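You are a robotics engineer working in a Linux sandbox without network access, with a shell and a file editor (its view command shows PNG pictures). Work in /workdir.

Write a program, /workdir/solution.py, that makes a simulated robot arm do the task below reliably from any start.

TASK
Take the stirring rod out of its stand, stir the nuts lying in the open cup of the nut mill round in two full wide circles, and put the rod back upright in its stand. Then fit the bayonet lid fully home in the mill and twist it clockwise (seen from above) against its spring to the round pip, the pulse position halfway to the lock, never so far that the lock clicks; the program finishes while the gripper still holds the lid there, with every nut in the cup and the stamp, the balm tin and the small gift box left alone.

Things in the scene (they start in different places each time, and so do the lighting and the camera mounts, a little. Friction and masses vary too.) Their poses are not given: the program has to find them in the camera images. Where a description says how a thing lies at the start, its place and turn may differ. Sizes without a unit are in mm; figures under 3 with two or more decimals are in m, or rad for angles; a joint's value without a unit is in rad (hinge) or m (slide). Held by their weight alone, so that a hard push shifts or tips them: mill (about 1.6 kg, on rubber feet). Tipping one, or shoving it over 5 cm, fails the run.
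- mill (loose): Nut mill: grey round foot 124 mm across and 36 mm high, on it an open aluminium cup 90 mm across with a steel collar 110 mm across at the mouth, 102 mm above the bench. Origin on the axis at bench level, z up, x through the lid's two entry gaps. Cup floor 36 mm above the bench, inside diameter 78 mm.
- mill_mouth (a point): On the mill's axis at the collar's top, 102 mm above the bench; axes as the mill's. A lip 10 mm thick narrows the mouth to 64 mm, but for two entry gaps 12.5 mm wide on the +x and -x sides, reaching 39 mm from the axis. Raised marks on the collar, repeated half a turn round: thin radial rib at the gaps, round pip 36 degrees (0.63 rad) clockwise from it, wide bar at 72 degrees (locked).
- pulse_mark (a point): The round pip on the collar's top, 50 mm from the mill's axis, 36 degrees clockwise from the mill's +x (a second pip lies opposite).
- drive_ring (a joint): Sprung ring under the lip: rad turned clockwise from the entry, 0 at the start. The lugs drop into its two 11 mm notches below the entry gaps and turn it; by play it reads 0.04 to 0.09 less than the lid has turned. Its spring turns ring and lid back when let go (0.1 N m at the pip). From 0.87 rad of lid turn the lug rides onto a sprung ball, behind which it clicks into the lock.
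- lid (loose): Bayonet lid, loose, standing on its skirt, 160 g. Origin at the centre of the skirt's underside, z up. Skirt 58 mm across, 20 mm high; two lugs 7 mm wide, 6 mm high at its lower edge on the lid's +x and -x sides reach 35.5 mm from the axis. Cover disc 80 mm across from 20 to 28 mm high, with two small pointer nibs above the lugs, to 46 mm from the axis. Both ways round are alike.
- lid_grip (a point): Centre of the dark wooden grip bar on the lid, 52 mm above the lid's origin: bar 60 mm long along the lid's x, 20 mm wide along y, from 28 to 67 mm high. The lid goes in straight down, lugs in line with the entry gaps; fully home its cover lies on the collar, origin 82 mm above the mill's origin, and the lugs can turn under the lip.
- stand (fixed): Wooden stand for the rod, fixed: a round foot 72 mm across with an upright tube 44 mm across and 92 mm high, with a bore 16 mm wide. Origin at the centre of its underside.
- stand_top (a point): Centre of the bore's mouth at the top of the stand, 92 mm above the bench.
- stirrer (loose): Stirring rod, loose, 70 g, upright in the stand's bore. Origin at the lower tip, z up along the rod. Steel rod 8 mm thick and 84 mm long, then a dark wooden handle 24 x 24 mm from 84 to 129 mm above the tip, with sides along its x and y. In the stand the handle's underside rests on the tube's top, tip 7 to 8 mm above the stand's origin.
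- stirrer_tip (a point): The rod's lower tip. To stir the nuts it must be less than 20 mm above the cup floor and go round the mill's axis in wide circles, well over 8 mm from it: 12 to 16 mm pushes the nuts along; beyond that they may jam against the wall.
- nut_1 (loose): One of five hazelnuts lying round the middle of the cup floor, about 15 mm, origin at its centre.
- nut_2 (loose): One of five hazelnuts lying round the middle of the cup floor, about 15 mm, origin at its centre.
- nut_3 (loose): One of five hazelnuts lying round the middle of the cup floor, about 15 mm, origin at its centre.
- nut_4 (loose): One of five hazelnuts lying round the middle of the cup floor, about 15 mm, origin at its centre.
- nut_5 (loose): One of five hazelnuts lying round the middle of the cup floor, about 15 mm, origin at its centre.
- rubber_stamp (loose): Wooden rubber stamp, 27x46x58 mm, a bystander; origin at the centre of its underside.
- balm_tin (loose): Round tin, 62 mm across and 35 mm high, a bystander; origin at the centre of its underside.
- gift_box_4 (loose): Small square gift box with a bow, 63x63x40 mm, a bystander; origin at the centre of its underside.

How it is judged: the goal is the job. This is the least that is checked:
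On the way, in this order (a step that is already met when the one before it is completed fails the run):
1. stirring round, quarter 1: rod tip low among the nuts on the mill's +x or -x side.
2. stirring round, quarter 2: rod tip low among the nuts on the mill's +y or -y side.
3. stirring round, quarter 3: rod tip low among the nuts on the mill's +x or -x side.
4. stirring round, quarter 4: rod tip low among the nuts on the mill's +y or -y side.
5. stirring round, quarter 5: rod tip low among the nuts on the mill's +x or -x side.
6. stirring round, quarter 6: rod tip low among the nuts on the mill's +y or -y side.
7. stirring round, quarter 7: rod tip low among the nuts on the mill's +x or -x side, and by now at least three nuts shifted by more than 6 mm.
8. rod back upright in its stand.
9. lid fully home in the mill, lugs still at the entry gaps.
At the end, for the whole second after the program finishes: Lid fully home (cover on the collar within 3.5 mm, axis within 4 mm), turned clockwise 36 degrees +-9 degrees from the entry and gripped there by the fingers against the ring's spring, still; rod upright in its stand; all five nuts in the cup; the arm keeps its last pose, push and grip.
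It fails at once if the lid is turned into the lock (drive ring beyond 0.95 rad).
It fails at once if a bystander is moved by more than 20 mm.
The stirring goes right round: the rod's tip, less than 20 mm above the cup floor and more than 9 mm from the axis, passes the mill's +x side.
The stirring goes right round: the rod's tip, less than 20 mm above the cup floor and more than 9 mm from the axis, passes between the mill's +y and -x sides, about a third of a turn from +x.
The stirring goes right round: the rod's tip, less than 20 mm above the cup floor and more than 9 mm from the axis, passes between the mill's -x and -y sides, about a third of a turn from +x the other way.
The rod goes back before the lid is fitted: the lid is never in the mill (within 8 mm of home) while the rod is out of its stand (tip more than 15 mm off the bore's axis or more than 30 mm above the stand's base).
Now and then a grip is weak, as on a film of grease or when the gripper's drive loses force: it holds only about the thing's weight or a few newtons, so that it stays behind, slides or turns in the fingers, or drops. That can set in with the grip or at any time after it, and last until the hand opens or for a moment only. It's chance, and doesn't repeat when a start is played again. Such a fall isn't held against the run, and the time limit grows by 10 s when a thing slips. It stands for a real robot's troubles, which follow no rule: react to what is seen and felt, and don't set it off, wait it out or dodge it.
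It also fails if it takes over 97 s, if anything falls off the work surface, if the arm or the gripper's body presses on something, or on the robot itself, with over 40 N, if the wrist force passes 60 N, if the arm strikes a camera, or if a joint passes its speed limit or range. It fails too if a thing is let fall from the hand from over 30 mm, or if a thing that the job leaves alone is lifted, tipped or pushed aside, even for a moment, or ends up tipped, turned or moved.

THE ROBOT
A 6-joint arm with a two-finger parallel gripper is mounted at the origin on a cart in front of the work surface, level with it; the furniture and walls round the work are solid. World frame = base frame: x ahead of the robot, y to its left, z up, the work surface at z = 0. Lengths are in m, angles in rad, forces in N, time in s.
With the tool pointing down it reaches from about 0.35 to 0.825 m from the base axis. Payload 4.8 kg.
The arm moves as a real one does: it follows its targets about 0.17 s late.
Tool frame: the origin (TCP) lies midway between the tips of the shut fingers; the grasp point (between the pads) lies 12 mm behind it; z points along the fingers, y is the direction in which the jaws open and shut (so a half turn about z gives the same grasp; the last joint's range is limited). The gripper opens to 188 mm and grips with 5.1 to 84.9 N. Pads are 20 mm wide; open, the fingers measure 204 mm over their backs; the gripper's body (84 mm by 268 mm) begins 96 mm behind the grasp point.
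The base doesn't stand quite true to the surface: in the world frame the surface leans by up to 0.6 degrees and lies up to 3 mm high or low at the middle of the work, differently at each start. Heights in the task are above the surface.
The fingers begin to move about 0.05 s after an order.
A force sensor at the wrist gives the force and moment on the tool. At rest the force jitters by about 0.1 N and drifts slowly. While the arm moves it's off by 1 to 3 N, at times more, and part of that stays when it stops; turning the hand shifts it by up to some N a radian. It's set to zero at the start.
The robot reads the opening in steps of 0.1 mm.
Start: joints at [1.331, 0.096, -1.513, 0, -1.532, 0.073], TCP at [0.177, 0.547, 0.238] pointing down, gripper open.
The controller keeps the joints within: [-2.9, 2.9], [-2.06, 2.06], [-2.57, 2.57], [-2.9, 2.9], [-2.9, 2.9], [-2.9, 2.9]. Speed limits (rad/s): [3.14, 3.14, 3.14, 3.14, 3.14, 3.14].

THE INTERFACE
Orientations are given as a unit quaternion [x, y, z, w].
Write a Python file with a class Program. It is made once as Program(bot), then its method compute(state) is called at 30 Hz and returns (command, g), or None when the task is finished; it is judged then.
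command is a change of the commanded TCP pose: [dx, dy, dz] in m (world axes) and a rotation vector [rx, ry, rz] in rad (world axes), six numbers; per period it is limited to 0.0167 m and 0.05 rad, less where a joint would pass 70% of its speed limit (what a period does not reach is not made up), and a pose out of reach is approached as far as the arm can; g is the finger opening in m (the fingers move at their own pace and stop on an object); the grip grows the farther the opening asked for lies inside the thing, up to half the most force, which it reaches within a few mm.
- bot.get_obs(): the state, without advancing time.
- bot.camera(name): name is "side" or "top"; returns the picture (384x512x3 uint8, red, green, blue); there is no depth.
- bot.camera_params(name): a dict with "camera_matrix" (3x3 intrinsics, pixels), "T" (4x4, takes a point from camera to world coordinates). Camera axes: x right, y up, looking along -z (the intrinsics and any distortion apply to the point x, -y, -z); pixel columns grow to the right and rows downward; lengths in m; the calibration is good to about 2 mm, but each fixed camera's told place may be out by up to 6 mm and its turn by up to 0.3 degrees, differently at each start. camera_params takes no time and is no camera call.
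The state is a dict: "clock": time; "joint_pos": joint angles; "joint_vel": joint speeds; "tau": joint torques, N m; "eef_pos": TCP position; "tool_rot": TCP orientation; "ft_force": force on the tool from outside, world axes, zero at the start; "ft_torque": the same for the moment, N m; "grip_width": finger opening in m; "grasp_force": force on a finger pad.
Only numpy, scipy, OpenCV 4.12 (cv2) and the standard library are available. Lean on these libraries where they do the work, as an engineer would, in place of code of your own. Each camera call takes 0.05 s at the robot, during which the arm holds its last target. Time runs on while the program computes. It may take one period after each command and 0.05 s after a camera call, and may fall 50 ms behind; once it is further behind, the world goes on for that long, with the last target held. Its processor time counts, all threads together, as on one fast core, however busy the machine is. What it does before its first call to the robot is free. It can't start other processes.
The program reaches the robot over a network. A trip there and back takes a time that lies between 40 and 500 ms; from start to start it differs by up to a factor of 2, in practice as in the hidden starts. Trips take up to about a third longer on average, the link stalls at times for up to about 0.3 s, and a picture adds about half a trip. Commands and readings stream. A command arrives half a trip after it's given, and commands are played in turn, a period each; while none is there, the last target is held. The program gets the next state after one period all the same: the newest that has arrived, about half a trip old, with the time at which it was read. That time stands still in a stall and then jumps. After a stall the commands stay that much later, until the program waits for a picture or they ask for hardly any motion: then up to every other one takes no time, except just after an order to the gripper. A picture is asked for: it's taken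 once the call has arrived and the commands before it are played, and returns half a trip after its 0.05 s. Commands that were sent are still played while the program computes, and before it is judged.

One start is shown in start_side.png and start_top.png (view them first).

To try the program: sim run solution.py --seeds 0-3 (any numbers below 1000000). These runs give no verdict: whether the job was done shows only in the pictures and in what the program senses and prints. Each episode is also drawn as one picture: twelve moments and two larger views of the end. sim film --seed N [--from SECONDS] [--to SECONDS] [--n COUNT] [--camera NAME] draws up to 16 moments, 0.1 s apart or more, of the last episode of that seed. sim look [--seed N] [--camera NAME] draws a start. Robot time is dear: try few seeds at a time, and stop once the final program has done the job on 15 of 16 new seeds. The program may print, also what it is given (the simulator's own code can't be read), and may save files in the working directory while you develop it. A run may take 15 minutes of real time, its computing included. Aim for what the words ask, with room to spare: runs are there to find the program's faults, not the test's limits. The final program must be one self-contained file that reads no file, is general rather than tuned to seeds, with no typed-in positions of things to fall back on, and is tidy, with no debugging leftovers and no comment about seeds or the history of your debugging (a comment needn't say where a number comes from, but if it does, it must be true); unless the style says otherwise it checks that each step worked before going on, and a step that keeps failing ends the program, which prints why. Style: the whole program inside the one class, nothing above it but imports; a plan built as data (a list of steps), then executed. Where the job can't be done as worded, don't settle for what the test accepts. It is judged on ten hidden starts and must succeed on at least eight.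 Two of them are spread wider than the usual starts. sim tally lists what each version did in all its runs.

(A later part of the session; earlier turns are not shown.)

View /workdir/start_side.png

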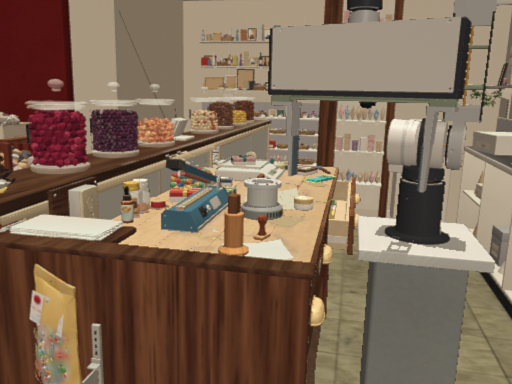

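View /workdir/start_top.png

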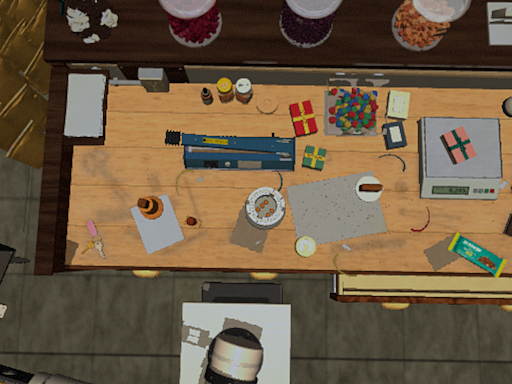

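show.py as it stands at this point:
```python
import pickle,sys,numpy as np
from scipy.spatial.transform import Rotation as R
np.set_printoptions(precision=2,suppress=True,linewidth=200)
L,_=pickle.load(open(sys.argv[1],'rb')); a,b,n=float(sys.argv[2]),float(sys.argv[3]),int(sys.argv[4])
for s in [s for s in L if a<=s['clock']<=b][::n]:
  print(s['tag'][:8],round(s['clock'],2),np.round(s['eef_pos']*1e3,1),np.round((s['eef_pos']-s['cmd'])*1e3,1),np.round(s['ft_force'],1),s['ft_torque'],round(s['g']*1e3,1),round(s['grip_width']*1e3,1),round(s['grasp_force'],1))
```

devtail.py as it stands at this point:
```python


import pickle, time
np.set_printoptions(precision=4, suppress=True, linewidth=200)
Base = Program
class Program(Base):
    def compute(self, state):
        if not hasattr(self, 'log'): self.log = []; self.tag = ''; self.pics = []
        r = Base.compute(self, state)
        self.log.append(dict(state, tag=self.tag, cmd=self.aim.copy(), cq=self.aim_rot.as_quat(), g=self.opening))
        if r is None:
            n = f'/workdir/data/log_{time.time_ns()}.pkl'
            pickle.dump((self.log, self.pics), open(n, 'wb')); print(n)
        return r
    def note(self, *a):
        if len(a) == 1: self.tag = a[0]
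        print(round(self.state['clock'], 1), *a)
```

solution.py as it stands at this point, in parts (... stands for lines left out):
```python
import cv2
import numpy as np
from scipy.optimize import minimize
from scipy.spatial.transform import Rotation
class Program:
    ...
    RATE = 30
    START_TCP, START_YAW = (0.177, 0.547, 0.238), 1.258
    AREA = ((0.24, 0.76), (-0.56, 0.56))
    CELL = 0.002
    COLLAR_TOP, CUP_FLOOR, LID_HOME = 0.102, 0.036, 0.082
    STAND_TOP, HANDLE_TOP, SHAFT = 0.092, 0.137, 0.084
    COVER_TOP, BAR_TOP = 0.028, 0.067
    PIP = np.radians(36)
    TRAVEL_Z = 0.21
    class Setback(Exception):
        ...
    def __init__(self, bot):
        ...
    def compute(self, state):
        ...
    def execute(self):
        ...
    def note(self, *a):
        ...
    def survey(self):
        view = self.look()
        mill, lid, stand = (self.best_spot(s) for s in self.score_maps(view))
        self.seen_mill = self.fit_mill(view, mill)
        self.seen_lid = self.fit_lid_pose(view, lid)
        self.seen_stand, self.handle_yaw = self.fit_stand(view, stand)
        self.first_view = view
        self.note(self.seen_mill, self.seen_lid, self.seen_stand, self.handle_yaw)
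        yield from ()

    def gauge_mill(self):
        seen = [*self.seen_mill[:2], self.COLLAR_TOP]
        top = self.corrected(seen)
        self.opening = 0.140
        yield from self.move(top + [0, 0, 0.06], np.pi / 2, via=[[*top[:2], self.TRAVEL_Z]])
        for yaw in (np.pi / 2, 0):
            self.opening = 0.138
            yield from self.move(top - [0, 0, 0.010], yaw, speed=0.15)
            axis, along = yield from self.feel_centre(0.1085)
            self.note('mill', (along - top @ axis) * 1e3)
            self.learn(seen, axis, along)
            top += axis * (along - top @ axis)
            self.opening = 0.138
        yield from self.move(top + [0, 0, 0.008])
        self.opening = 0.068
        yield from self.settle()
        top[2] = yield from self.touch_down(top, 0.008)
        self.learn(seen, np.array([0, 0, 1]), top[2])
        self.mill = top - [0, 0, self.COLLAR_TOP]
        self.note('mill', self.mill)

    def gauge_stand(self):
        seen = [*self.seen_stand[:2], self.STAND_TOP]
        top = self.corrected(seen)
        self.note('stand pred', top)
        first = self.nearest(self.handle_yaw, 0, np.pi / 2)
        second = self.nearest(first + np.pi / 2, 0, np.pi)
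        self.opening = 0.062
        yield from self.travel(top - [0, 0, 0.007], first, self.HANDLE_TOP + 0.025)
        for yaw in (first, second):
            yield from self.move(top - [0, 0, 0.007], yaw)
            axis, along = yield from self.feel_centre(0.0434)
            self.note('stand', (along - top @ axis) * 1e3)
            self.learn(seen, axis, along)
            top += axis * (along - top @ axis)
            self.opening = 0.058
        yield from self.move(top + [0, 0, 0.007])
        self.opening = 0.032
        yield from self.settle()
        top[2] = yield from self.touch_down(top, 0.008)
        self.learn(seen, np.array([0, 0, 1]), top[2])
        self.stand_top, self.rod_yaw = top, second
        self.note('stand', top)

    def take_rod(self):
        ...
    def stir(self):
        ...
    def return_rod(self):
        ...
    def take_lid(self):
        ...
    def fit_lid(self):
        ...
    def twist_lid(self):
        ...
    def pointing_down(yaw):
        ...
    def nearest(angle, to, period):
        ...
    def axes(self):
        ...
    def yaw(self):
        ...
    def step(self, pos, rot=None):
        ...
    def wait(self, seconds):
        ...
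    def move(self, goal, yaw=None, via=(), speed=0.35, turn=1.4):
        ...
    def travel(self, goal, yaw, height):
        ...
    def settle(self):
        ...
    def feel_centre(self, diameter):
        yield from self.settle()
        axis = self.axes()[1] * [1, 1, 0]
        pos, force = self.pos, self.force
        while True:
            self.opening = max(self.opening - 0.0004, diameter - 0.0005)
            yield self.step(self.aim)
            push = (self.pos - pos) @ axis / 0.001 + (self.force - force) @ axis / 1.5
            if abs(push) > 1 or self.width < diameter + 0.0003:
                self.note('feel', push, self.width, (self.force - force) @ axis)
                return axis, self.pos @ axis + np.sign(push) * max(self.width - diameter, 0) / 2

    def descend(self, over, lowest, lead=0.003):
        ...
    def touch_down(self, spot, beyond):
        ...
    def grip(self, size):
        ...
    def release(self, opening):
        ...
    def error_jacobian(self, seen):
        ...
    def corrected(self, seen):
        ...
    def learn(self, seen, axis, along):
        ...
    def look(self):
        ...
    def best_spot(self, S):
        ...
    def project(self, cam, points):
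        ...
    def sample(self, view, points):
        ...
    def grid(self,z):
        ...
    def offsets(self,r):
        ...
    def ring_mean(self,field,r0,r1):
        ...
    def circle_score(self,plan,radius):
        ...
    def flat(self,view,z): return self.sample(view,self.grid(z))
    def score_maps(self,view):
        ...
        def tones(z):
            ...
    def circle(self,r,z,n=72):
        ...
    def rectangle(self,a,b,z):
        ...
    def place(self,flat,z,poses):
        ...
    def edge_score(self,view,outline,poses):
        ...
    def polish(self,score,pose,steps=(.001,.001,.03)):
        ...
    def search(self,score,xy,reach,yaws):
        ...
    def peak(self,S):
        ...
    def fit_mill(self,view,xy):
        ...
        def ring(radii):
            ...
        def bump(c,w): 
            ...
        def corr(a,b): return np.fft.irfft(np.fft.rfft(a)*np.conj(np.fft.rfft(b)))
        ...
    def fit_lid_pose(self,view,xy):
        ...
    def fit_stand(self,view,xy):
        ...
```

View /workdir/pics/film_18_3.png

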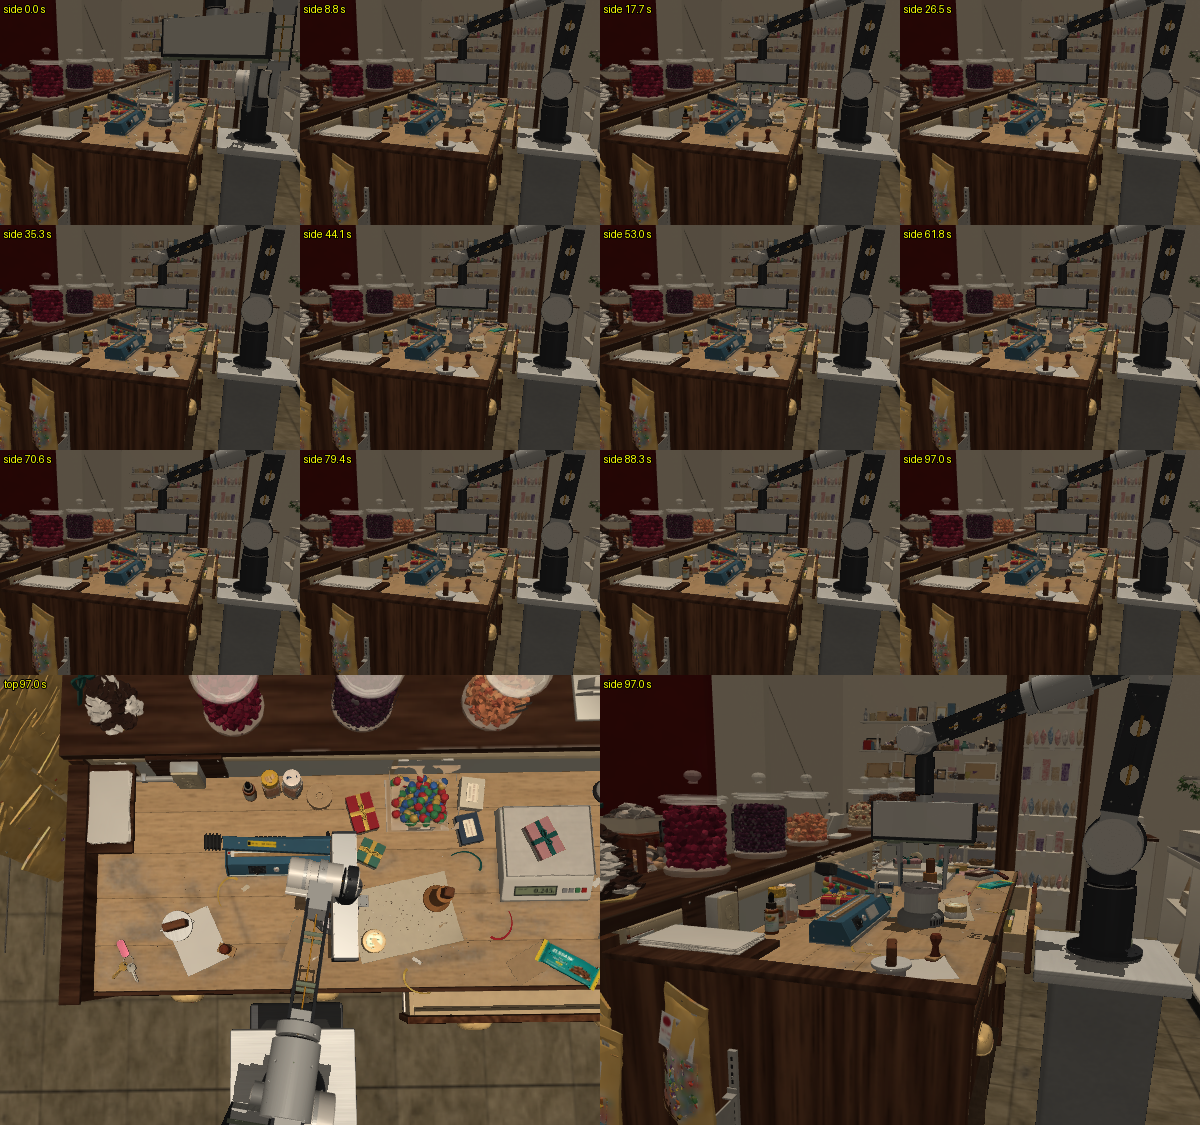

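```bash
cd /workdir; python3 - <<'E'
s=open('solution.py').read()
s=s.replace("feel_centre(0.1085)","feel_centre(0.1092)").replace("diameter - 0.0005)","diameter - 0.0001)")
s=s.replace("if abs(push) > 1 or self.width < diameter + 0.0003:","if abs(push) > 1 or self.width < diameter + 0.0003 or self.state['grasp_force'] > 3:")
open('solution.py','w').write(s)
s=open('devtail.py').read()
s=s.replace("        if r is None:","        if state['clock'] > 95.5 + 10 * getattr(self, 'slips', 0): r = None\n        if r is None:")
open('devtail.py','w').write(s)
E
cat solution.py devtail.py > dev.py; sim run dev.py --seeds 3
```

```text
seed 3: stopped at 14.69 s: the program stopped with an error, or used up its computing time (14.69 s, 0.23 s of it while the program computed)
  peaks (forces smoothed over 0.04 s; joint_speed as a share of its limit): {'wrist_N': 9.51, 'joint_speed': 0.44}
  printed:
    Traceback (most recent call last):
      File "/workdir/dev.py", line 421, in compute
        r = Base.compute(self, state)
      File "/workdir/dev.py", line 49, in compute
        command = next(self.commands, None)
      File "/workdir/dev.py", line 56, in execute
        yield from step()
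      File "/workdir/dev.py", line 105, in gauge_stand
        yield from self.travel(top - [0, 0, 0.007], first, self.HANDLE_TOP + 0.025)
      File "/workdir/dev.py", line 228, in travel
        yield from self.move([*goal[:2], height], yaw)
      File "/workdir/dev.py", line 218, in move
        spin = np.zeros(3) if yaw is None else (self.pointing_down(yaw) * rot.inv()).as_rotvec()
                                                ~~~~~~~~~~~~~~~~~~^^^^^
      File "/workdir/dev.py", line 189, in pointing_down
        return Rotation.from_euler("xz", [np.pi, yaw])
               ~~~~~~~~~~~~~~~~~~~^^^^^^^^^^^^^^^^^^^^
      File "scipy/spatial/transform/_rotation.pyx", line 1428, in scipy.spatial.transform._rotation.Rotation.from_euler
      File "scipy/spatial/transform/_rotation.pyx", line 518, in scipy.spatial.transform._rotation._format_angles
    ValueError: setting an array element with a sequence. The requested array has an inhomogeneous shape after 1 dimensions. The detected shape was (2,) + inhomogeneous part.
    0.0 survey
    0.0 [ 0.4499 -0.119   6.0127] [0.4149 0.2855 1.8143] [ 0.4811 -0.3872 -0.0014] [ 0.4801 -0.3865  1.3822]
    0.0 gauge_mill
    7.1 feel -0.7379300940087086 0.110968 -0.037504973293174364
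    7.1 mill -1.5060437363160206
    11.0 feel -1.0587051467962014 0.11907999999999999 -0.07654364360885797
    11.0 mill -6.011277119273934
    14.1 mill [ 0.4484 -0.113  -0.0022]
    14.1 gauge_stand
    14.1 stand pred [ 0.4797 -0.3815  0.0895]
seed 3 drawn, picture: /workdir/pics/film_19_3.png
1 run
```

```bash
cd /workdir; python3 - <<'E'
s=open('solution.py').read()
s=s.replace("self.seen_stand, self.handle_yaw = self.fit_stand(view, stand)","self.seen_stand, handle = self.fit_stand(view, stand)\n        self.handle_yaw = handle[2]")
s=s.replace("""        yield from self.move(top + [0, 0, 0.06], np.pi / 2, via=[[*top[:2], self.TRAVEL_Z]])
        for yaw in (np.pi / 2, 0):""","""        first = self.nearest(self.seen_mill[2], np.pi / 4, np.pi / 2)
        yield from self.move(top + [0, 0, 0.06], first, via=[[*top[:2], self.TRAVEL_Z]])
        for yaw in (first, first - np.pi / 2):""")
s=s.replace("""            top += axis * (along - top @ axis)
            self.opening = 0.138
""","""            top += axis * (along - top @ axis)
            yield from self.DBG(top, axis, .110)
            self.opening = 0.138
""").replace("""            top += axis * (along - top @ axis)
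            self.opening = 0.058
""","""            top += axis * (along - top @ axis)
            yield from self.DBG(top, axis, .044)
            self.opening = 0.058
""")
open('solution.py','w').write(s)
E
cat solution.py devtail.py > dev.py; cat >> dev.py <<'E'
    def DBG(self, top, axis, D):
        yield from self.move([*top[:2], self.aim[2]])
        self.opening = D + .004
        yield from self.settle()
        while self.state['grasp_force'] < 5 and self.opening > D - .004:
            self.opening -= .0003
            yield from self.wait(.03)
        yield from self.wait(.3)
        self.note('DBG', self.width, self.state['grasp_force'], (self.pos - top) @ axis * 1e3, self.force)
        self.opening = D + .02
        yield from self.wait(.2)
E
sim run dev.py --seeds 3
```

```text
seed 3: ran (70.93 s, 0.23 s of it while the program computed)
  peaks (forces smoothed over 0.04 s; joint_speed as a share of its limit): {'wrist_N': 33.86, 'joint_speed': 0.69}
  printed:
    0.0 survey
    0.0 [ 0.4499 -0.119   6.0127] [0.4149 0.2855 1.8143] [ 0.4811 -0.3872 -0.0014] 1.3821849681712963
    0.0 gauge_mill
    7.3 feel -1.2944335155380988 0.10940799999999999 -0.005322939424668337
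    7.3 mill -1.33338347142542
    8.9 DBG 0.107432 42.40741376881488 -0.44755674605569906 [-0.3076 -1.0046 -1.3542]
    13.4 feel -1.1391394701217863 0.114712 -0.703554500845072
    13.4 mill -3.852989068359874
    14.9 DBG 0.107432 40.80406844615936 -0.5598421463244294 [-0.145  -0.3001 -0.6608]
    18.4 mill [ 0.4496 -0.115  -0.0021]
    18.4 gauge_stand
    18.4 stand pred [ 0.4809 -0.3835  0.0897]
    22.8 feel -0.68347501892706 0.043991999999999996 0.10122377082841076
    22.8 stand -1.1359082822618438
    24.0 DBG 0.043264 26.742863500185194 0.3148282475293778 [ 0.0139 -0.7471 -0.444 ]
    27.7 feel -0.23257147535026357 0.043887999999999996 0.0889552164747351
    27.7 stand -0.39850594844093035
    29.0 DBG 0.043056 30.874134258338017 0.25112817611228844 [ 1.7542 -1.6226 -1.8064]
    31.7 stand [ 0.4808 -0.3823  0.0894]
    31.7 take_rod
    34.1 rod offset [  0.2163  -0.9329 -84.071 ] 0.023815999999999997
    34.1 stir
    44.7 return_rod
    50.9 seat -0.007530643674535931
    52.9 take_lid
    59.3 cover -0.376389341450848
    60.6 lid [-0.3515  0.2207  4.2453] 0.01976
    60.6 fit_lid
    67.1 home 0.2029364532063066 [-0.0533 -0.4703  0.2022]
    67.1 twist_lid
    69.6 twist -35.88178560187171 0.10960281487275478 [ 1.2634 -0.385   3.3402] 0.01976
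    69.6 done
    /workdir/data/log_1799215127688395301.pkl
seed 3 drawn, picture: /workdir/pics/film_20_3.png
1 run
```

View /workdir/pics/film_20_3.png

```bash
cd /workdir; f=data/log_1799215127688395301.pkl; python3 show.py $f 16 18.9 2; echo; python3 show.py $f 31 45 6; echo; python3 show.py $f 60 70 4
```

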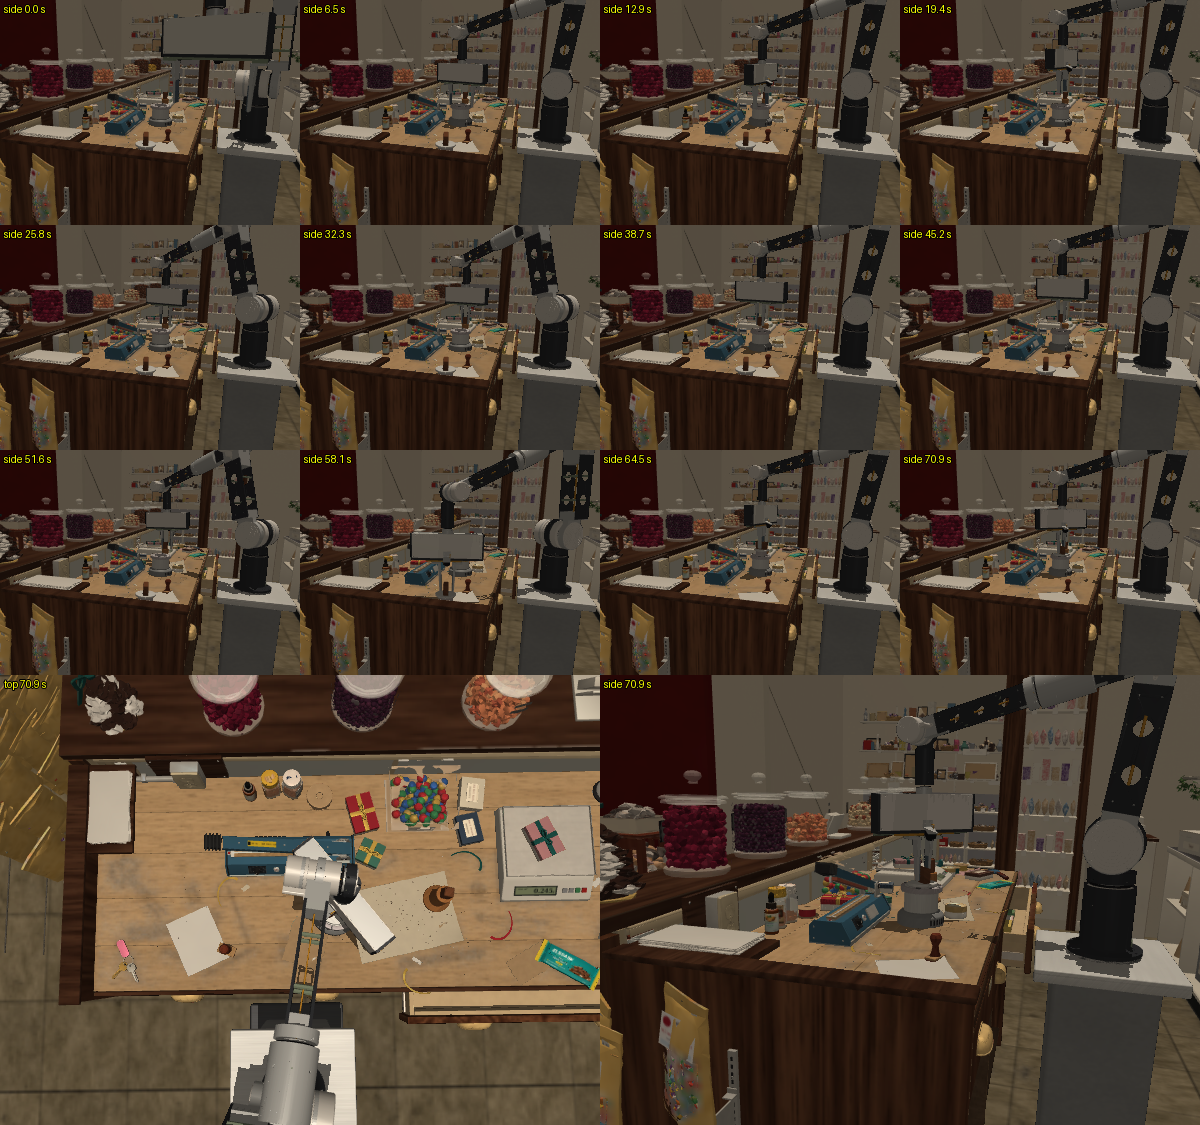

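```text
gauge_mi 16.0 [ 449.5 -114.4  109.7] [-0.1  0.6 -0.3] [ 0.2 -0.6 -0.2] [-0.02 -0.01  0.  ] 68.0 99.9 0.0
gauge_mi 16.07 [ 449.5 -114.4  110. ] [-0.1  0.6 -0. ] [-0.2 -0.5 -0.6] [-0.02 -0.01 -0.  ] 68.0 83.9 0.0
gauge_mi 16.13 [ 449.5 -114.4  110.1] [-0.1  0.6  0.1] [ 0.  -0.6 -0.5] [-0.03 -0.01 -0.02] 68.0 72.2 0.0
gauge_mi 16.2 [ 449.5 -114.4  110.2] [-0.1  0.6  0.2] [ 0.  -0.5 -0.4] [-0.02 -0.01 -0.01] 68.0 69.1 0.0
gauge_mi 16.27 [ 449.6 -114.4  110.3] [-0.   0.6  0.8] [-0.  -0.5 -0.2] [-0.03 -0.   -0.01] 68.0 68.2 0.0
gauge_mi 16.33 [ 449.6 -114.4  110.4] [-0.   0.6  1.9] [ 0.  -0.6 -0.3] [-0.03 -0.01 -0.01] 68.0 68.0 0.0
gauge_mi 16.4 [ 449.7 -114.4  110.4] [0.  0.7 2.9] [-0.2 -0.7 -0.3] [-0.02 -0.01 -0.01] 68.0 68.0 0.0
gauge_mi 16.46 [ 449.7 -114.4  110.4] [0.  0.7 3. ] [-0.1 -0.5 -0.3] [-0.02 -0.01 -0.  ] 68.0 68.0 0.0
gauge_mi 16.53 [ 449.7 -114.4  110.4] [0.  0.8 3. ] [-0.1 -0.5 -0.3] [-0.02 -0.01 -0.01] 68.0 68.0 0.0
gauge_mi 16.6 [ 449.7 -114.4  110.4] [0.  0.8 3. ] [-0.1 -0.1 -0.4] [ 0.01 -0.02 -0.02] 68.0 68.0 0.0
gauge_mi 16.67 [ 449.6 -114.6  110.4] [-0.   0.6  3. ] [-0.2 -0.6 -0.2] [-0.03 -0.01 -0.02] 68.0 68.0 0.0
gauge_mi 16.73 [ 449.8 -114.9  110.4] [0.2 0.3 3. ] [-0.2 -0.8 -0.5] [-0.03  0.01  0.  ] 68.0 68.0 0.0
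gauge_mi 16.8 [ 450.4 -115.2  110.4] [0.8 0.1 3. ] [-0.1 -0.5 -0.7] [-0.02  0.01 -0.  ] 68.0 68.0 0.0
gauge_mi 16.87 [ 450.7 -115.4  110.4] [ 1.2 -0.1  3. ] [-0.3 -0.3 -0.7] [-0.04  0.02  0.  ] 68.0 68.0 0.0
gauge_mi 16.93 [ 450.9 -115.5  110.4] [ 1.5 -0.3  3. ] [-0.3 -0.2 -0.3] [-0.03  0.01 -0.  ] 68.0 68.0 0.0
gauge_mi 17.0 [ 451.  -115.5  110.4] [ 1.7 -0.4  3. ] [-0.3 -0.3 -0.3] [-0.03  0.01 -0.01] 68.0 68.0 0.0
gauge_mi 17.07 [ 451.1 -115.6  110.4] [ 1.9 -0.5  3. ] [ 0.  -0.3 -0. ] [-0.04 -0.03  0.  ] 68.0 68.0 0.0
gauge_mi 17.13 [ 450.6 -115.5  109.8] [ 1.5 -0.4  3. ] [-0.1 -0.2 -0.6] [-0.02  0.01 -0.01] 68.0 68.0 0.0
gauge_mi 17.2 [ 450.1 -115.4  109.4] [ 1.1 -0.4  3. ] [ 0.2 -0.  -0.3] [-0.01 -0.01  0.  ] 68.0 68.0 0.0
gauge_mi 17.27 [ 449.7 -115.3  108.9] [ 0.7 -0.3  3. ] [ 0.3 -0.3 -0.7] [-0.02 -0.01 -0.01] 68.0 68.0 0.0
gauge_mi 17.32 [ 449.6 -115.3  108.5] [ 0.6 -0.4  3. ] [ 0.4 -0.4 -0.3] [-0.01 -0.02 -0.01] 68.0 68.0 0.0
gauge_mi 17.4 [ 449.4 -115.3  108. ] [ 0.3 -0.4  3. ] [-0.1 -0.2 -0.4] [-0.01 -0.01  0.01] 68.0 68.0 0.0
gauge_mi 17.47 [ 449.3 -115.3  107.6] [ 0.2 -0.4  3. ] [ 0.  -0.2 -0.3] [-0.01 -0.01 -0.01] 68.0 68.0 0.0
gauge_mi 17.52 [ 449.3 -115.3  107.2] [ 0.2 -0.4  3. ] [ 0.  -0.1 -0.3] [-0.   -0.02 -0.02] 68.0 68.0 0.0
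gauge_mi 17.58 [ 449.1 -115.2  106.5] [-0.  -0.4  3. ] [-0.1 -0.1 -0.4] [-0.01  0.   -0.  ] 68.0 68.0 0.0
gauge_mi 17.67 [ 449.1 -115.   105.7] [-0.1 -0.2  3. ] [ 0.3 -0.5 -0.3] [-0.01 -0.   -0.01] 68.0 68.0 0.0
gauge_mi 17.73 [ 449.  -115.   105.2] [-0.2 -0.2  3. ] [ 0.4 -0.  -0.2] [-0.01 -0.01  0.  ] 68.0 68.0 0.0
gauge_mi 17.8 [ 449.1 -115.   104.6] [-0.2 -0.2  3. ] [ 0.2 -0.1  0. ] [-0.02 -0.01 -0.01] 68.0 68.0 0.0
gauge_mi 17.87 [ 449.1 -115.   103.9] [-0.3 -0.2  3. ] [-0.1  0.1 -0.4] [-0.02 -0.02  0.01] 68.0 68.0 0.0
gauge_mi 17.93 [ 449.1 -115.   103.3] [-0.3 -0.2  3. ] [ 0.3 -0.  -0.3] [-0.02 -0.01  0.01] 68.0 68.0 0.0
gauge_mi 18.0 [ 449.1 -115.   102.6] [-0.3 -0.2  3. ] [ 0.4 -0.2 -0.1] [-0.03 -0.01 -0.01] 68.0 68.0 0.0
gauge_mi 18.07 [ 449.2 -115.   101.9] [-0.3 -0.2  3. ] [-0.  -0.5 -0.2] [-0.02 -0.01 -0.01] 68.0 68.0 0.0
gauge_mi 18.13 [ 449.2 -115.   101.3] [-0.3 -0.2  3. ] [ 0.2 -0.7  0. ] [-0.03 -0.01 -0.01] 68.0 68.0 0.0
gauge_mi 18.19 [ 449.2 -115.   100.7] [-0.3 -0.2  3. ] [ 0.6 -1.  -0.2] [-0.03 -0.01  0.  ] 68.0 68.0 0.0
gauge_mi 18.27 [ 449.3 -115.1  100. ] [-0.3 -0.3  3. ] [ 0.5 -0.3 -0.2] [-0.03 -0.01  0.01] 68.0 68.0 0.1
gauge_mi 18.33 [ 449.4 -115.1   99.9] [-0.2 -0.3 -0.5] [ 0.  -0.   4.3] [0.16 0.01 0.  ] 68.0 68.0 2.2
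gauge_st 18.4 [ 449.5 -115.1   99.9] [-0.1 -0.3 -2.9] [-0.2 -0.5  6.4] [ 0.25 -0.01 -0.01] 62.0 68.0 3.3
gauge_st 18.47 [ 449.5 -115.1   99.8] [-0.1 -0.3 -9.2] [-0.  -0.5  8.1] [ 0.34 -0.03  0.01] 62.0 68.0 4.1
gauge_st 18.53 [ 450.  -113.5   99.8] [  0.4   1.2 -18.2] [1.2 2.2 8.5] [ 0.8  -0.16  0.01] 62.0 64.6 4.4
gauge_st 18.6 [ 450.2 -112.9   99.7] [  0.6   1.9 -28.7] [0.8 4.1 7.2] [ 1.1  -0.22  0.01] 62.0 62.7 3.8
gauge_st 18.67 [ 447.7 -113.7  100.4] [ -1.9   1.1 -38.9] [-1.   0.2 -2. ] [-0.03  0.    0.  ] 62.0 62.2 0.0
gauge_st 18.73 [ 444.4 -114.2  105.9] [ -5.2   0.6 -43.3] [-0.2 -0.4 -2.6] [-0.08  0.04  0.  ] 62.0 62.1 0.0
gauge_st 18.8 [ 444.3 -114.7  115.7] [ -5.3   0.1 -41.2] [-0.5 -0.2 -1. ] [-0.02  0.03 -0.  ] 62.0 62.0 0.0
gauge_st 18.85 [ 445.9 -114.9  124.1] [ -3.7  -0.1 -37.3] [-1.  -0.5 -0.4] [-0.01 -0.   -0.02] 62.0 62.0 0.0

gauge_st 31.0 [ 480.5 -382.5   94.8] [ 0.4 -0.4  3. ] [0.2 0.1 0.2] [ 0.01  0.03 -0.  ] 32.0 32.0 0.0
gauge_st 31.18 [ 480.1 -382.2   92.9] [-0.2 -0.1  3. ] [ 0.2  0.1 -0.1] [-0.01  0.   -0.02] 32.0 32.0 0.0
gauge_st 31.39 [ 480.  -382.2   90.9] [-0.4 -0.1  3. ] [ 0.   0.  -0.3] [-0.01  0.    0.01] 32.0 32.0 0.0
gauge_st 31.6 [ 480.1 -382.3   89.4] [-0.5 -0.1  3. ] [-0.5  0.5  3.4] [ 0.02 -0.06 -0.01] 32.0 32.0 2.2
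take_rod 31.8 [ 480.1 -382.3   89.3] [-0.7 -0.  -3. ] [-0.3  0.2  7.4] [ 0.04 -0.06  0.01] 32.0 32.0 3.8
take_rod 31.99 [ 480.1 -382.3   89.4] [-0.7 -0.  -3. ] [-0.1  0.1  7.4] [ 0.03 -0.09  0.01] 32.0 32.0 3.8
take_rod 32.2 [ 480.1 -382.3   89.4] [-0.7 -0.  -3. ] [ 0.3 -0.3  7. ] [-0.06 -0.2  -0.01] 32.0 32.0 3.6
take_rod 32.4 [ 480.1 -382.3   89.3] [-0.7 -0.  -3. ] [ 0.4 -0.4  7. ] [-0.09 -0.22 -0.01] 32.0 32.0 3.6
take_rod 32.58 [ 480.1 -382.3   89.3] [-0.7 -0.  -3. ] [ 0.4 -0.3  6.8] [-0.08 -0.21 -0.02] 32.0 32.0 3.6
take_rod 32.78 [ 480.1 -382.3   89.3] [-0.7 -0.  -3. ] [ 0.3 -0.3  7. ] [-0.08 -0.23 -0.  ] 32.0 32.0 3.6
take_rod 32.98 [ 480.1 -382.3   89.3] [-0.7 -0.  -3. ] [ 0.4 -0.3  6.9] [-0.09 -0.22  0.01] 32.0 32.0 3.6
take_rod 33.2 [ 480.1 -382.3   89.3] [-0.7 -0.  -3. ] [ 0.4 -0.3  6.9] [-0.08 -0.22 -0.01] 32.0 32.0 3.6
take_rod 33.4 [ 480.1 -382.3   89.4] [-0.7 -0.  -3. ] [ 0.4 -0.3  7. ] [-0.08 -0.22  0.01] 32.0 32.0 3.6
take_rod 33.6 [ 480.1 -382.3   89.4] [-0.7  0.  -3. ] [ 0.3 -0.3  6.9] [-0.08 -0.23  0.  ] 32.0 32.0 3.6
take_rod 33.79 [ 480.1 -382.3   89.3] [-0.7 -0.  -3. ] [ 0.4 -0.4  7. ] [-0.07 -0.23  0.  ] 16.0 32.0 3.6
take_rod 34.0 [ 480.5 -381.6   89.4] [-0.3  0.7 -3. ] [-1.5  0.5  9.4] [-0.33 -0.11 -0.01] 16.0 23.8 42.6
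stir 34.19 [ 480.6 -381.3   89.4] [-0.2  0.9 -8.4] [ 0.4 -0.7  5.2] [-0.2  -0.1  -0.01] 16.0 23.8 42.6
stir 34.39 [ 479.4 -380.3   89.6] [ -1.4   2.  -43.1] [-0.5 -0.1 -1.9] [ 0.02  0.   -0.  ] 16.0 23.8 42.4
stir 34.6 [ 479.8 -380.5  116.6] [ -0.9   1.7 -63. ] [ 0.2  0.3 -1.5] [-0.02  0.01 -0.01] 16.0 23.8 42.4
stir 34.8 [ 480.9 -381.2  161. ] [  0.1   1.1 -53.5] [-0.4  0.2 -1.2] [-0.   -0.01  0.  ] 16.0 23.8 42.4
stir 35.0 [ 481.3 -381.5  201.2] [  1.2  -4.8 -18.8] [ 0.2  0.4 -0.5] [-0.01 -0.    0.  ] 16.0 23.8 42.4
stir 35.2 [ 479.8 -380.4  217.7] [  4.2 -42.3  -2.3] [-0.3 -0.3 -2.8] [-0.01  0.05 -0.  ] 16.0 23.8 42.4
stir 35.4 [ 475.3 -355.7  221.9] [  6.9 -79.    1.9] [ 2.1  2.5 -1. ] [ 0.13 -0.19  0.01] 16.0 23.8 42.4
stir 35.6 [ 469.4 -301.8  222.8] [  9.  -93.4   2.8] [-1.  -1.4 -0.7] [-0.08  0.01 -0.  ] 16.0 23.8 42.4
stir 35.79 [ 463.1 -238.2  223.3] [  9.5 -88.6   3.3] [ 1.5 -0.9 -0.7] [-0.02  0.01 -0.  ] 16.0 23.8 42.4
stir 36.0 [ 458.2 -169.8  223.4] [  8.5 -53.3   3.4] [1.2 1.3 0.5] [ 0.04  0.03 -0.  ] 16.0 23.8 42.4
stir 36.2 [ 451.  -127.   223.4] [  1.6 -12.9  12. ] [ 0.1  2.  -0.2] [0.13 0.02 0.01] 16.0 23.8 42.4
stir 36.4 [ 448.4 -114.9  217.5] [-1.1 -0.9 39. ] [ 0.2  0.1 -0.7] [ 0.02  0.   -0.  ] 16.0 23.8 42.4
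stir 36.6 [ 449.6 -114.1  192.9] [ 0.2 -0.1 47.3] [-1.  0.  0.] [-0.    0.01 -0.  ] 16.0 23.8 42.4
stir 36.79 [ 449.3 -114.   160.4] [-0.1 -0.  23.6] [-0.4 -0.4 -1.6] [0.   0.01 0.  ] 16.0 23.8 42.4
stir 36.95 [ 449.1 -114.   143. ] [-0.4  0.   8.4] [ 0.4 -0.1 -2. ] [-0.01  0.02 -0.  ] 16.0 23.8 42.4
stir 37.2 [ 449.5 -113.9  137.3] [0.1 0.1 6.3] [ 0.6  0.4 -1.1] [0.01 0.   0.01] 16.0 23.8 42.4
stir 37.4 [ 449.6 -113.7  135.5] [0.1 0.3 8.1] [ 0.7  0.  -0.5] [ 0.01 -0.01 -0.01] 16.0 23.8 42.4
stir 37.6 [ 449.4 -113.7  132. ] [0.  0.3 6.8] [ 0.2 -0.3 -0.8] [-0.02  0.01  0.  ] 16.0 23.8 42.4
stir 37.8 [ 449.4 -113.7  128.3] [-2.  -0.2  3.4] [-0.  -0.1 -0.6] [-0.01  0.   -0.  ] 16.0 23.8 42.4
stir 38.0 [ 449.4 -113.7  126. ] [-4.4 -3.8  1. ] [-0.2  0.  -1.1] [-0.02  0.02  0.  ] 16.0 23.8 42.4
stir 38.2 [ 449.8 -113.   123.5] [-2.7 -8.5 -1.4] [ 0.1 -0.6 -0.6] [-0.01  0.01 -0.01] 16.0 23.8 42.4
stir 38.4 [ 452.6 -109.5  123.8] [ 5.8 -9.2 -1.2] [-0.2  0.  -0.8] [-0.01  0.01  0.  ] 16.0 23.8 42.4
stir 38.6 [ 454.9 -104.8  125. ] [15.1 -2.3 -0. ] [ 0.7 -0.3 -0.7] [ 0.   -0.04  0.01] 16.0 23.8 42.4
stir 38.8 [ 448.1 -100.9  125.8] [12.7  7.6  0.9] [-0.4 -0.  -0.8] [ 0.04  0.01 -0.01] 16.0 23.8 42.4
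stir 39.0 [ 440.9 -101.5  125.7] [ 6.4 14.4  0.7] [-0.4 -0.1 -0.6] [ 0.02  0.   -0.  ] 16.0 23.8 42.4
stir 39.19 [ 436.3 -107.6  125.6] [-1.  15.3  0.6] [ 0.  -0.1 -0.6] [ 0.01  0.02 -0.01] 16.0 23.8 42.4
stir 39.38 [ 434.2 -115.   125.6] [-8.8 12.6  0.6] [-0.   0.5 -0.9] [-0.    0.01  0.01] 16.0 23.8 42.4
stir 39.59 [ 434.9 -122.   124.9] [-15.4   7.   -0.1] [ 0.  -0.1 -0.9] [-0.01  0.    0.  ] 16.0 23.8 42.4
stir 39.8 [ 442.2 -127.2  125.3] [-15.2  -0.5   0.3] [-0.5 -0.3 -1.1] [-0.03  0.01 -0.01] 16.0 23.8 42.4
stir 39.98 [ 449.4 -128.9  125.3] [-13.2  -7.7   0.4] [ 0.1 -0.3 -0.5] [-0.03  0.01  0.01] 16.0 23.8 42.4
stir 40.2 [ 456.8 -128.5  125.4] [ -7.6 -14.5   0.4] [-0.2 -0.6 -0.8] [-0.03 -0.01  0.01] 16.0 23.8 42.4
stir 40.39 [ 461.8 -122.4  125.4] [ -0.7 -15.6   0.4] [ 0.2 -0.3 -1. ] [-0.04 -0.   -0.01] 16.0 23.8 42.4
stir 40.6 [ 464.4 -114.1  125.4] [  6.9 -12.7   0.4] [-1.  -0.5 -1.1] [-0.    0.02  0.  ] 16.0 23.8 42.4
stir 40.79 [ 464.4 -107.3  125.9] [14.1 -8.2  0.9] [-0.2  0.4 -0.3] [ 0.01 -0.02 -0.01] 16.0 23.8 42.4
stir 41.0 [ 458.6 -101.6  125.6] [15.5 -1.2  0.6] [ 0.6 -0.1 -0.4] [ 0.01 -0.02 -0.01] 16.0 23.8 42.4
stir 41.2 [450.6 -99.4 125.6] [13.3  5.8  0.6] [ 0.6 -0.4 -0.8] [-0.02 -0.   -0.  ] 16.0 23.8 42.4
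stir 41.39 [443.9 -98.8 125.6] [ 9.3 13.3  0.6] [ 0.2 -0.5 -1.2] [ 0.  0. -0.] 16.0 23.8 42.4
stir 41.6 [ 437.9 -104.   125.5] [ 2.4 15.5  0.5] [ 0.8  0.5 -0.9] [ 0.    0.02 -0.01] 16.0 23.8 42.4
stir 41.8 [ 434.9 -111.9  125.5] [-5.  13.7  0.5] [ 0.2 -0.6 -0.9] [-0.01  0.01  0.  ] 16.0 23.8 42.4
stir 42.0 [ 433.4 -119.1  124.7] [-13.2   9.6  -0.2] [-0.6 -0.1 -1.3] [0.   0.05 0.  ] 16.0 23.8 42.4
stir 42.2 [ 438.4 -125.1  125.2] [-15.6   3.1   0.2] [-0.1 -0.2 -1.3] [-0.01  0.    0.  ] 16.0 23.8 42.4
stir 42.4 [ 446.2 -128.3  125.3] [-14.1  -4.    0.3] [-0.2  0.7 -0.9] [-0.02 -0.   -0.02] 16.0 23.8 42.4
stir 42.6 [ 453.5 -129.5  125.4] [-10.4 -11.8   0.4] [-0.5 -0.3 -0.8] [-0.04  0.   -0.01] 16.0 23.8 42.4
stir 42.8 [ 459.7 -125.7  125.4] [ -4.3 -15.4   0.4] [ 0.8 -0.6 -1. ] [-0.01 -0.01 -0.  ] 16.0 23.8 42.4
stir 43.0 [ 463.4 -118.   125.4] [  3.1 -14.3   0.4] [-0.2 -0.2 -1.5] [-0.01 -0.   -0.01] 16.0 23.8 42.4
stir 43.19 [ 465.2 -110.7  125.5] [ 11.1 -11.    0.5] [ 0.9  0.2 -0.8] [ 0.01 -0.05 -0.01] 16.0 23.8 42.4
stir 43.4 [ 461.7 -104.   125.7] [15.1 -4.7  0.7] [-0.4 -0.7 -0.9] [-0.   -0.02 -0.01] 16.0 23.8 42.4
stir 43.6 [ 454.6 -100.1  125.6] [14.7  2.4  0.6] [ 0.9 -0.  -0.9] [ 0.01  0.   -0.  ] 16.0 23.8 42.4
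stir 43.78 [447.5 -99.  125.6] [12.   9.5  0.6] [-0.4 -0.5 -1.2] [-0.01  0.01 -0.  ] 16.0 23.8 42.4
stir 44.0 [ 440.5 -100.8  125.6] [ 6.  15.1  0.6] [-0.2 -0.6 -0.8] [-0.02  0.01 -0.01] 16.0 23.8 42.4
stir 44.2 [ 436.  -108.   125.5] [-0.8 13.7  0.5] [-0.4  0.2 -1.4] [-0.02  0.02  0.01] 16.0 23.8 42.4
stir 44.4 [ 433.9 -115.7  125.5] [-9.1  2.2  0.5] [ 0.4 -0.  -0.8] [-0.01 -0.   -0.  ] 16.0 23.8 42.4
stir 44.59 [ 434.6 -121.   124.9] [-14.6  -6.9  -0. ] [-0.2 -0.3 -0.8] [-0.03  0.02  0.  ] 16.0 23.8 42.4
return_r 44.79 [ 441.1 -120.7  125.3] [ -8.3  -6.6 -13.3] [ 0.4 -0.4 -1. ] [-0.03 -0.   -0.  ] 16.0 23.8 42.4
return_r 45.0 [ 447.8 -116.   125.7] [ -1.6  -1.9 -50.2] [-0.4  0.2 -1.6] [0.01 0.02 0.  ] 16.0 23.8 42.4

take_lid 60.0 [412.5 288.4  27.6] [-2.1 -1.4 -2.9] [-0.  -0.4  0.1] [-0.01 -0.    0.  ] 40.0 40.0 0.0
take_lid 60.13 [413.2 289.1  29.1] [-1.3 -0.8 -1.5] [ 0.1  0.1 -0.3] [-0.02 -0.01 -0.  ] 40.0 40.0 0.0
take_lid 60.27 [413.8 289.6  30.2] [-0.7 -0.2 -0.4] [ 0.1 -0.2 -0.6] [-0.05 -0.02 -0.01] 12.0 40.0 0.0
take_lid 60.39 [414.1 290.   30.6] [-0.4  0.2  0. ] [ 1.5  0.1 -0.9] [-0.01 -0.19  0.01] 12.0 23.2 0.2
take_lid 60.53 [414.2 290.1  30.8] [-0.3  0.2  0.3] [-0.1 -0.4 -0.6] [-0.01 -0.01  0.02] 12.0 19.8 42.3
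fit_lid 60.67 [414.2 290.1  30.8] [-0.3  0.2 -8.8] [-0.1 -0.4 -0.7] [-0.03 -0.02 -0.01] 12.0 19.8 42.3
fit_lid 60.8 [413.6 289.6  31.7] [ -1.   -0.2 -30.7] [-0.1 -0.5 -3.1] [-0.04  0.03 -0.01] 12.0 19.8 42.3
fit_lid 60.93 [413.6 289.6  42.7] [ -0.9  -0.2 -49.7] [ 0.9 -0.  -2.4] [-0.03  0.01  0.  ] 12.0 19.8 42.3
fit_lid 61.07 [414.2 290.1  65.4] [ -0.3   0.3 -57.8] [ 1.2  0.4 -2.2] [-0.02 -0.   -0.  ] 12.0 19.8 42.3
fit_lid 61.2 [414.6 290.4  94.4] [  0.    0.6 -54. ] [-0.4 -0.6 -1.7] [-0.02 -0.01  0.01] 12.0 19.8 42.3
fit_lid 61.33 [414.8 290.6 124. ] [  0.3   0.8 -37.5] [-0.2 -1.3 -0.3] [-0.04 -0.01  0.01] 12.0 19.8 42.3
fit_lid 61.35 [414.8 290.6 127.5] [ -0.    4.5 -34.7] [-1.  -0.5 -0.1] [-0.03 -0.01  0.01] 12.0 19.8 42.3
fit_lid 61.6 [414.6 290.5 157.9] [-1.6 20.  -4.3] [ 0.4 -0.2 -0.5] [-0.03  0.    0.01] 12.0 19.8 42.3
fit_lid 61.73 [414.  290.  160.5] [-4.4 45.2 -1.6] [ 0.1 -0.3 -1.4] [ 0.   -0.02 -0.01] 12.0 19.8 42.3
fit_lid 61.87 [415.4 287.1 163.6] [-6.  76.1  1.5] [-0.2  0.5 -2.3] [ 0.05  0.03 -0.  ] 12.0 19.8 42.3
fit_lid 62.0 [417.8 273.9 165.6] [ -7.  102.8   3.4] [ 0.6  0.2 -2.9] [ 0.05  0.02 -0.01] 12.0 19.8 42.3
fit_lid 62.12 [420.1 251.7 165.8] [ -8.5 124.4   3.7] [-0.4  0.4 -1.8] [ 0.04  0.01 -0.01] 12.0 19.8 42.3
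fit_lid 62.26 [423.2 219.8 166. ] [ -9.4 138.    3.8] [ 0.7 -0.3 -2.4] [0.04 0.01 0.01] 12.0 19.8 42.3
fit_lid 62.4 [427.2 178.8 166.1] [ -9.3 142.5   4. ] [-1.   1.  -2.6] [0.01 0.   0.  ] 12.0 19.8 42.3
fit_lid 62.53 [431.3 135.9 166.2] [ -9.  142.5   4.1] [ 1.  -1.4 -1.8] [-0.03  0.    0.01] 12.0 19.8 42.3
fit_lid 62.66 [435.2  93.6 166.3] [ -8.4 138.7   4.1] [ 1.2 -0.8 -2.1] [-0.02 -0.01 -0.  ] 12.0 19.8 42.3
fit_lid 62.8 [439.5  45.5 166.2] [ -6.8 122.7   4.1] [ 1.6 -0.2 -1.6] [-0.04 -0.   -0.  ] 12.0 19.8 42.3
fit_lid 62.93 [441.9   2.  166.2] [ -6.5 102.6   4. ] [ 1.6  1.5 -0.3] [-0.06 -0.   -0.01] 12.0 19.8 42.3
fit_lid 63.07 [442.7 -38.1 165.2] [-6.7 75.1  3. ] [-0.9 -0.8 -1.4] [-0.04 -0.02  0.01] 12.0 19.8 42.3
fit_lid 63.2 [444.5 -72.7 165.2] [-5.1 42.3  5.1] [-0.1  1.7 -1.7] [ 0.15 -0.01 -0.  ] 12.0 19.8 42.3
fit_lid 63.33 [446.2 -96.1 165.2] [-3.5 18.9 16.7] [ 0.4 -1.1 -1.8] [-0.06 -0.02 -0.01] 12.0 19.8 42.3
fit_lid 63.46 [ 447.1 -111.1  165.2] [-2.5  3.9 26.5] [-0.1 -0.9 -0.8] [-0.13 -0.02  0.  ] 12.0 19.8 42.3
fit_lid 63.6 [ 448.9 -115.7  162.7] [-0.8 -0.7 24.5] [-0.8 -0.3 -2.2] [-0.05  0.03  0.  ] 12.0 19.8 42.3
fit_lid 63.73 [ 451.4 -116.2  154.1] [ 1.8 -1.2 15.9] [ 0.5 -0.2 -1.1] [-0.04  0.02 -0.  ] 12.0 19.8 42.3
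fit_lid 63.87 [ 450.  -115.9  143.3] [ 0.4 -0.9  5.2] [-0.1 -0.1 -3. ] [ 0. -0.  0.] 12.0 19.8 42.3
fit_lid 63.98 [ 449.8 -115.9  140.2] [ 0.1 -0.9  2.1] [-0.2 -0.1 -2.2] [-0.01 -0.02 -0.01] 12.0 19.8 42.3
fit_lid 64.13 [ 449.7 -115.7  139.2] [ 0.  -0.8  2.5] [ 0.7 -0.4 -1.7] [-0.   -0.02 -0.  ] 12.0 19.8 42.3
fit_lid 64.27 [ 449.7 -115.2  138.6] [ 0.1 -0.4  3. ] [ 0.4 -0.3 -1.9] [-0.03 -0.02  0.  ] 12.0 19.8 42.3
fit_lid 64.4 [ 449.6 -114.7  137.1] [-0.   0.1  3. ] [ 0.5 -0.7 -1.7] [-0.02 -0.01  0.  ] 12.0 19.8 42.3
fit_lid 64.53 [ 449.6 -114.5  135.9] [-0.   0.4  3. ] [ 0.2 -0.4 -1.7] [-0.04 -0.03 -0.  ] 12.0 19.8 42.3
fit_lid 64.67 [ 449.6 -114.5  134.4] [-0.   0.5  3. ] [ 0.1 -0.1 -1.7] [-0.03 -0.02 -0.02] 12.0 19.8 42.3
fit_lid 64.8 [ 449.6 -114.7  133.2] [-0.   0.3  3. ] [-0.2 -0.3 -1.9] [-0.02 -0.02  0.  ] 12.0 19.8 42.3
fit_lid 64.93 [ 449.6 -114.7  131.9] [-0.   0.3  3. ] [-0.1 -0.1 -1.6] [-0.04 -0.01 -0.  ] 12.0 19.8 42.3
fit_lid 65.07 [ 449.6 -114.7  130.6] [-0.   0.4  3. ] [-0.3 -0.3 -1.7] [-0.02 -0.01 -0.01] 12.0 19.8 42.3
fit_lid 65.2 [ 449.6 -114.7  129.3] [0.  0.4 3. ] [-0.2 -0.3 -1.7] [-0.02 -0.02 -0.01] 12.0 19.8 42.3
fit_lid 65.33 [ 449.6 -114.7  128.1] [-0.   0.4  2.8] [-0.1 -0.4 -1.7] [-0.03 -0.02  0.01] 12.0 19.8 42.3
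fit_lid 65.47 [ 449.6 -114.7  126.8] [-0.   0.5  3. ] [-0.1 -0.2 -2. ] [-0.03 -0.01 -0.  ] 12.0 19.8 42.3
fit_lid 65.59 [ 449.7 -114.7  125.7] [0.  0.5 3. ] [ 0.2 -0.2 -1.8] [-0.02 -0.01 -0.01] 12.0 19.8 42.3
fit_lid 65.73 [ 449.7 -114.7  124.3] [0.  0.5 3. ] [ 0.4 -0.2 -1.6] [-0.03 -0.02 -0.  ] 12.0 19.8 42.3
fit_lid 65.87 [ 449.7 -114.7  123. ] [0.  0.6 3. ] [ 0.4 -0.1 -1.4] [-0.02 -0.03 -0.  ] 12.0 19.8 42.3
fit_lid 65.99 [ 449.7 -114.7  121.8] [0.1 0.6 3. ] [ 0.5 -0.2 -1.7] [-0.02 -0.01 -0.02] 12.0 19.8 42.3
fit_lid 66.12 [ 449.7 -114.7  120.5] [0.1 0.6 3. ] [-0.  -0.1 -1.6] [-0.01 -0.02 -0.01] 12.0 19.8 42.3
fit_lid 66.26 [ 449.7 -114.7  119.2] [0.1 0.7 3. ] [-0.4 -0.1 -1.9] [-0.02 -0.02  0.01] 12.0 19.8 42.3
fit_lid 66.39 [ 449.7 -114.7  118. ] [0.1 0.7 3. ] [ 0.1  0.3 -1.6] [-0.01 -0.03 -0.01] 12.0 19.8 42.3
fit_lid 66.53 [ 449.6 -115.1  116.6] [-0.   0.3  3. ] [ 0.2 -0.1 -1.6] [-0.03 -0.01  0.  ] 12.0 19.8 42.3
fit_lid 66.67 [ 449.5 -115.3  115.3] [-0.1  0.1  3. ] [-0.2 -0.2 -1.3] [-0.02 -0.01 -0.01] 12.0 19.8 42.3
fit_lid 66.8 [ 449.5 -115.4  114. ] [-0.1 -0.   3. ] [-0.1 -0.1 -1.7] [-0.03 -0.01 -0.01] 12.0 19.8 42.3
fit_lid 66.93 [ 449.5 -115.4  112.7] [-0.1 -0.1  3. ] [ 0.2 -0.1 -1.6] [-0.02 -0.01 -0.01] 12.0 19.8 42.3
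twist_li 67.07 [ 449.6 -115.4  112.3] [-0.1 -0.3 -0.5] [-0.4  0.4  3.2] [-0.01 -0.01  0.  ] 12.0 19.8 42.3
twist_li 67.2 [ 449.5 -115.4  112.2] [-0.1 -0.4 -0.6] [-0.5  0.2  6.2] [-0.1  -0.02 -0.01] 12.0 19.8 42.3
twist_li 67.33 [ 449.6 -115.4  112.2] [-0.1 -0.4 -0.6] [-0.6  0.3  6.4] [-0.07 -0.03 -0.02] 12.0 19.8 42.3
twist_li 67.46 [ 449.5 -115.4  112.3] [-0.1 -0.5 -0.6] [-0.2  0.1  6.1] [-0.06 -0.07  0.01] 12.0 19.8 42.3
twist_li 67.46 [ 449.5 -115.4  112.3] [-0.1 -0.5 -0.6] [-0.2  0.1  6.1] [-0.06 -0.07  0.01] 12.0 19.8 42.3
twist_li 67.73 [ 449.6 -115.3  112.2] [-0.  -0.4 -0.6] [-0.4  0.3  6.1] [-0.04 -0.07  0.02] 12.0 19.8 42.3
twist_li 67.87 [ 449.7 -115.3  112.2] [ 0.1 -0.3 -0.6] [-0.4  0.6  5.8] [-0.03 -0.09  0.04] 12.0 19.8 42.3
twist_li 68.0 [ 450.3 -115.   112.2] [ 0.7 -0.  -0.6] [-1.2  0.9  6.3] [-0.03 -0.08  0.02] 12.0 19.8 42.3
twist_li 68.13 [ 450.8 -114.9  112.2] [ 1.1  0.1 -0.7] [-0.   0.   4.9] [-0.21 -0.21  0.09] 12.0 19.8 42.3
twist_li 68.27 [ 450.8 -115.   112.2] [ 1.1 -0.  -0.7] [-0.   0.1  4.8] [-0.23 -0.16  0.09] 12.0 19.8 42.3
twist_li 68.4 [ 450.7 -115.2  112.2] [ 1.  -0.2 -0.7] [-0.1 -0.7  5.2] [-0.27 -0.04  0.1 ] 12.0 19.8 42.3
twist_li 68.53 [ 450.6 -115.2  112.2] [ 1.  -0.3 -0.7] [-1.  -0.4  4. ] [-0.29  0.03  0.12] 12.0 19.8 42.3
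twist_li 68.67 [ 450.5 -115.4  112.2] [ 0.8 -0.4 -0.7] [-0.7 -0.4  3.7] [-0.24  0.04  0.12] 12.0 19.8 42.3
twist_li 68.8 [ 450.4 -115.4  112.1] [ 0.7 -0.5 -0.7] [-0.5 -0.7  5. ] [-0.22  0.02  0.11] 12.0 19.8 42.3
twist_li 68.93 [ 450.3 -115.5  112.1] [ 0.6 -0.6 -0.7] [-1.3 -1.4  4.6] [-0.21  0.03  0.13] 12.0 19.8 42.3
twist_li 69.07 [ 450.  -115.5  112.2] [ 0.4 -0.5 -0.7] [ 0.2 -0.6  4.9] [-0.13 -0.01  0.14] 12.0 19.8 42.3
twist_li 69.2 [ 449.9 -115.4  112.2] [ 0.2 -0.4 -0.7] [-0.3 -0.7  4.2] [-0.06 -0.07  0.13] 12.0 19.8 42.3
twist_li 69.33 [ 449.8 -115.3  112.2] [ 0.2 -0.3 -0.7] [-0.2 -0.4  4.4] [-0.   -0.08  0.14] 12.0 19.8 42.4
twist_li 69.47 [ 449.7 -115.3  112.2] [ 0.1 -0.3 -0.7] [ 0.7 -0.1  3.9] [-0.01 -0.3   0.12] 12.0 19.8 42.4
```

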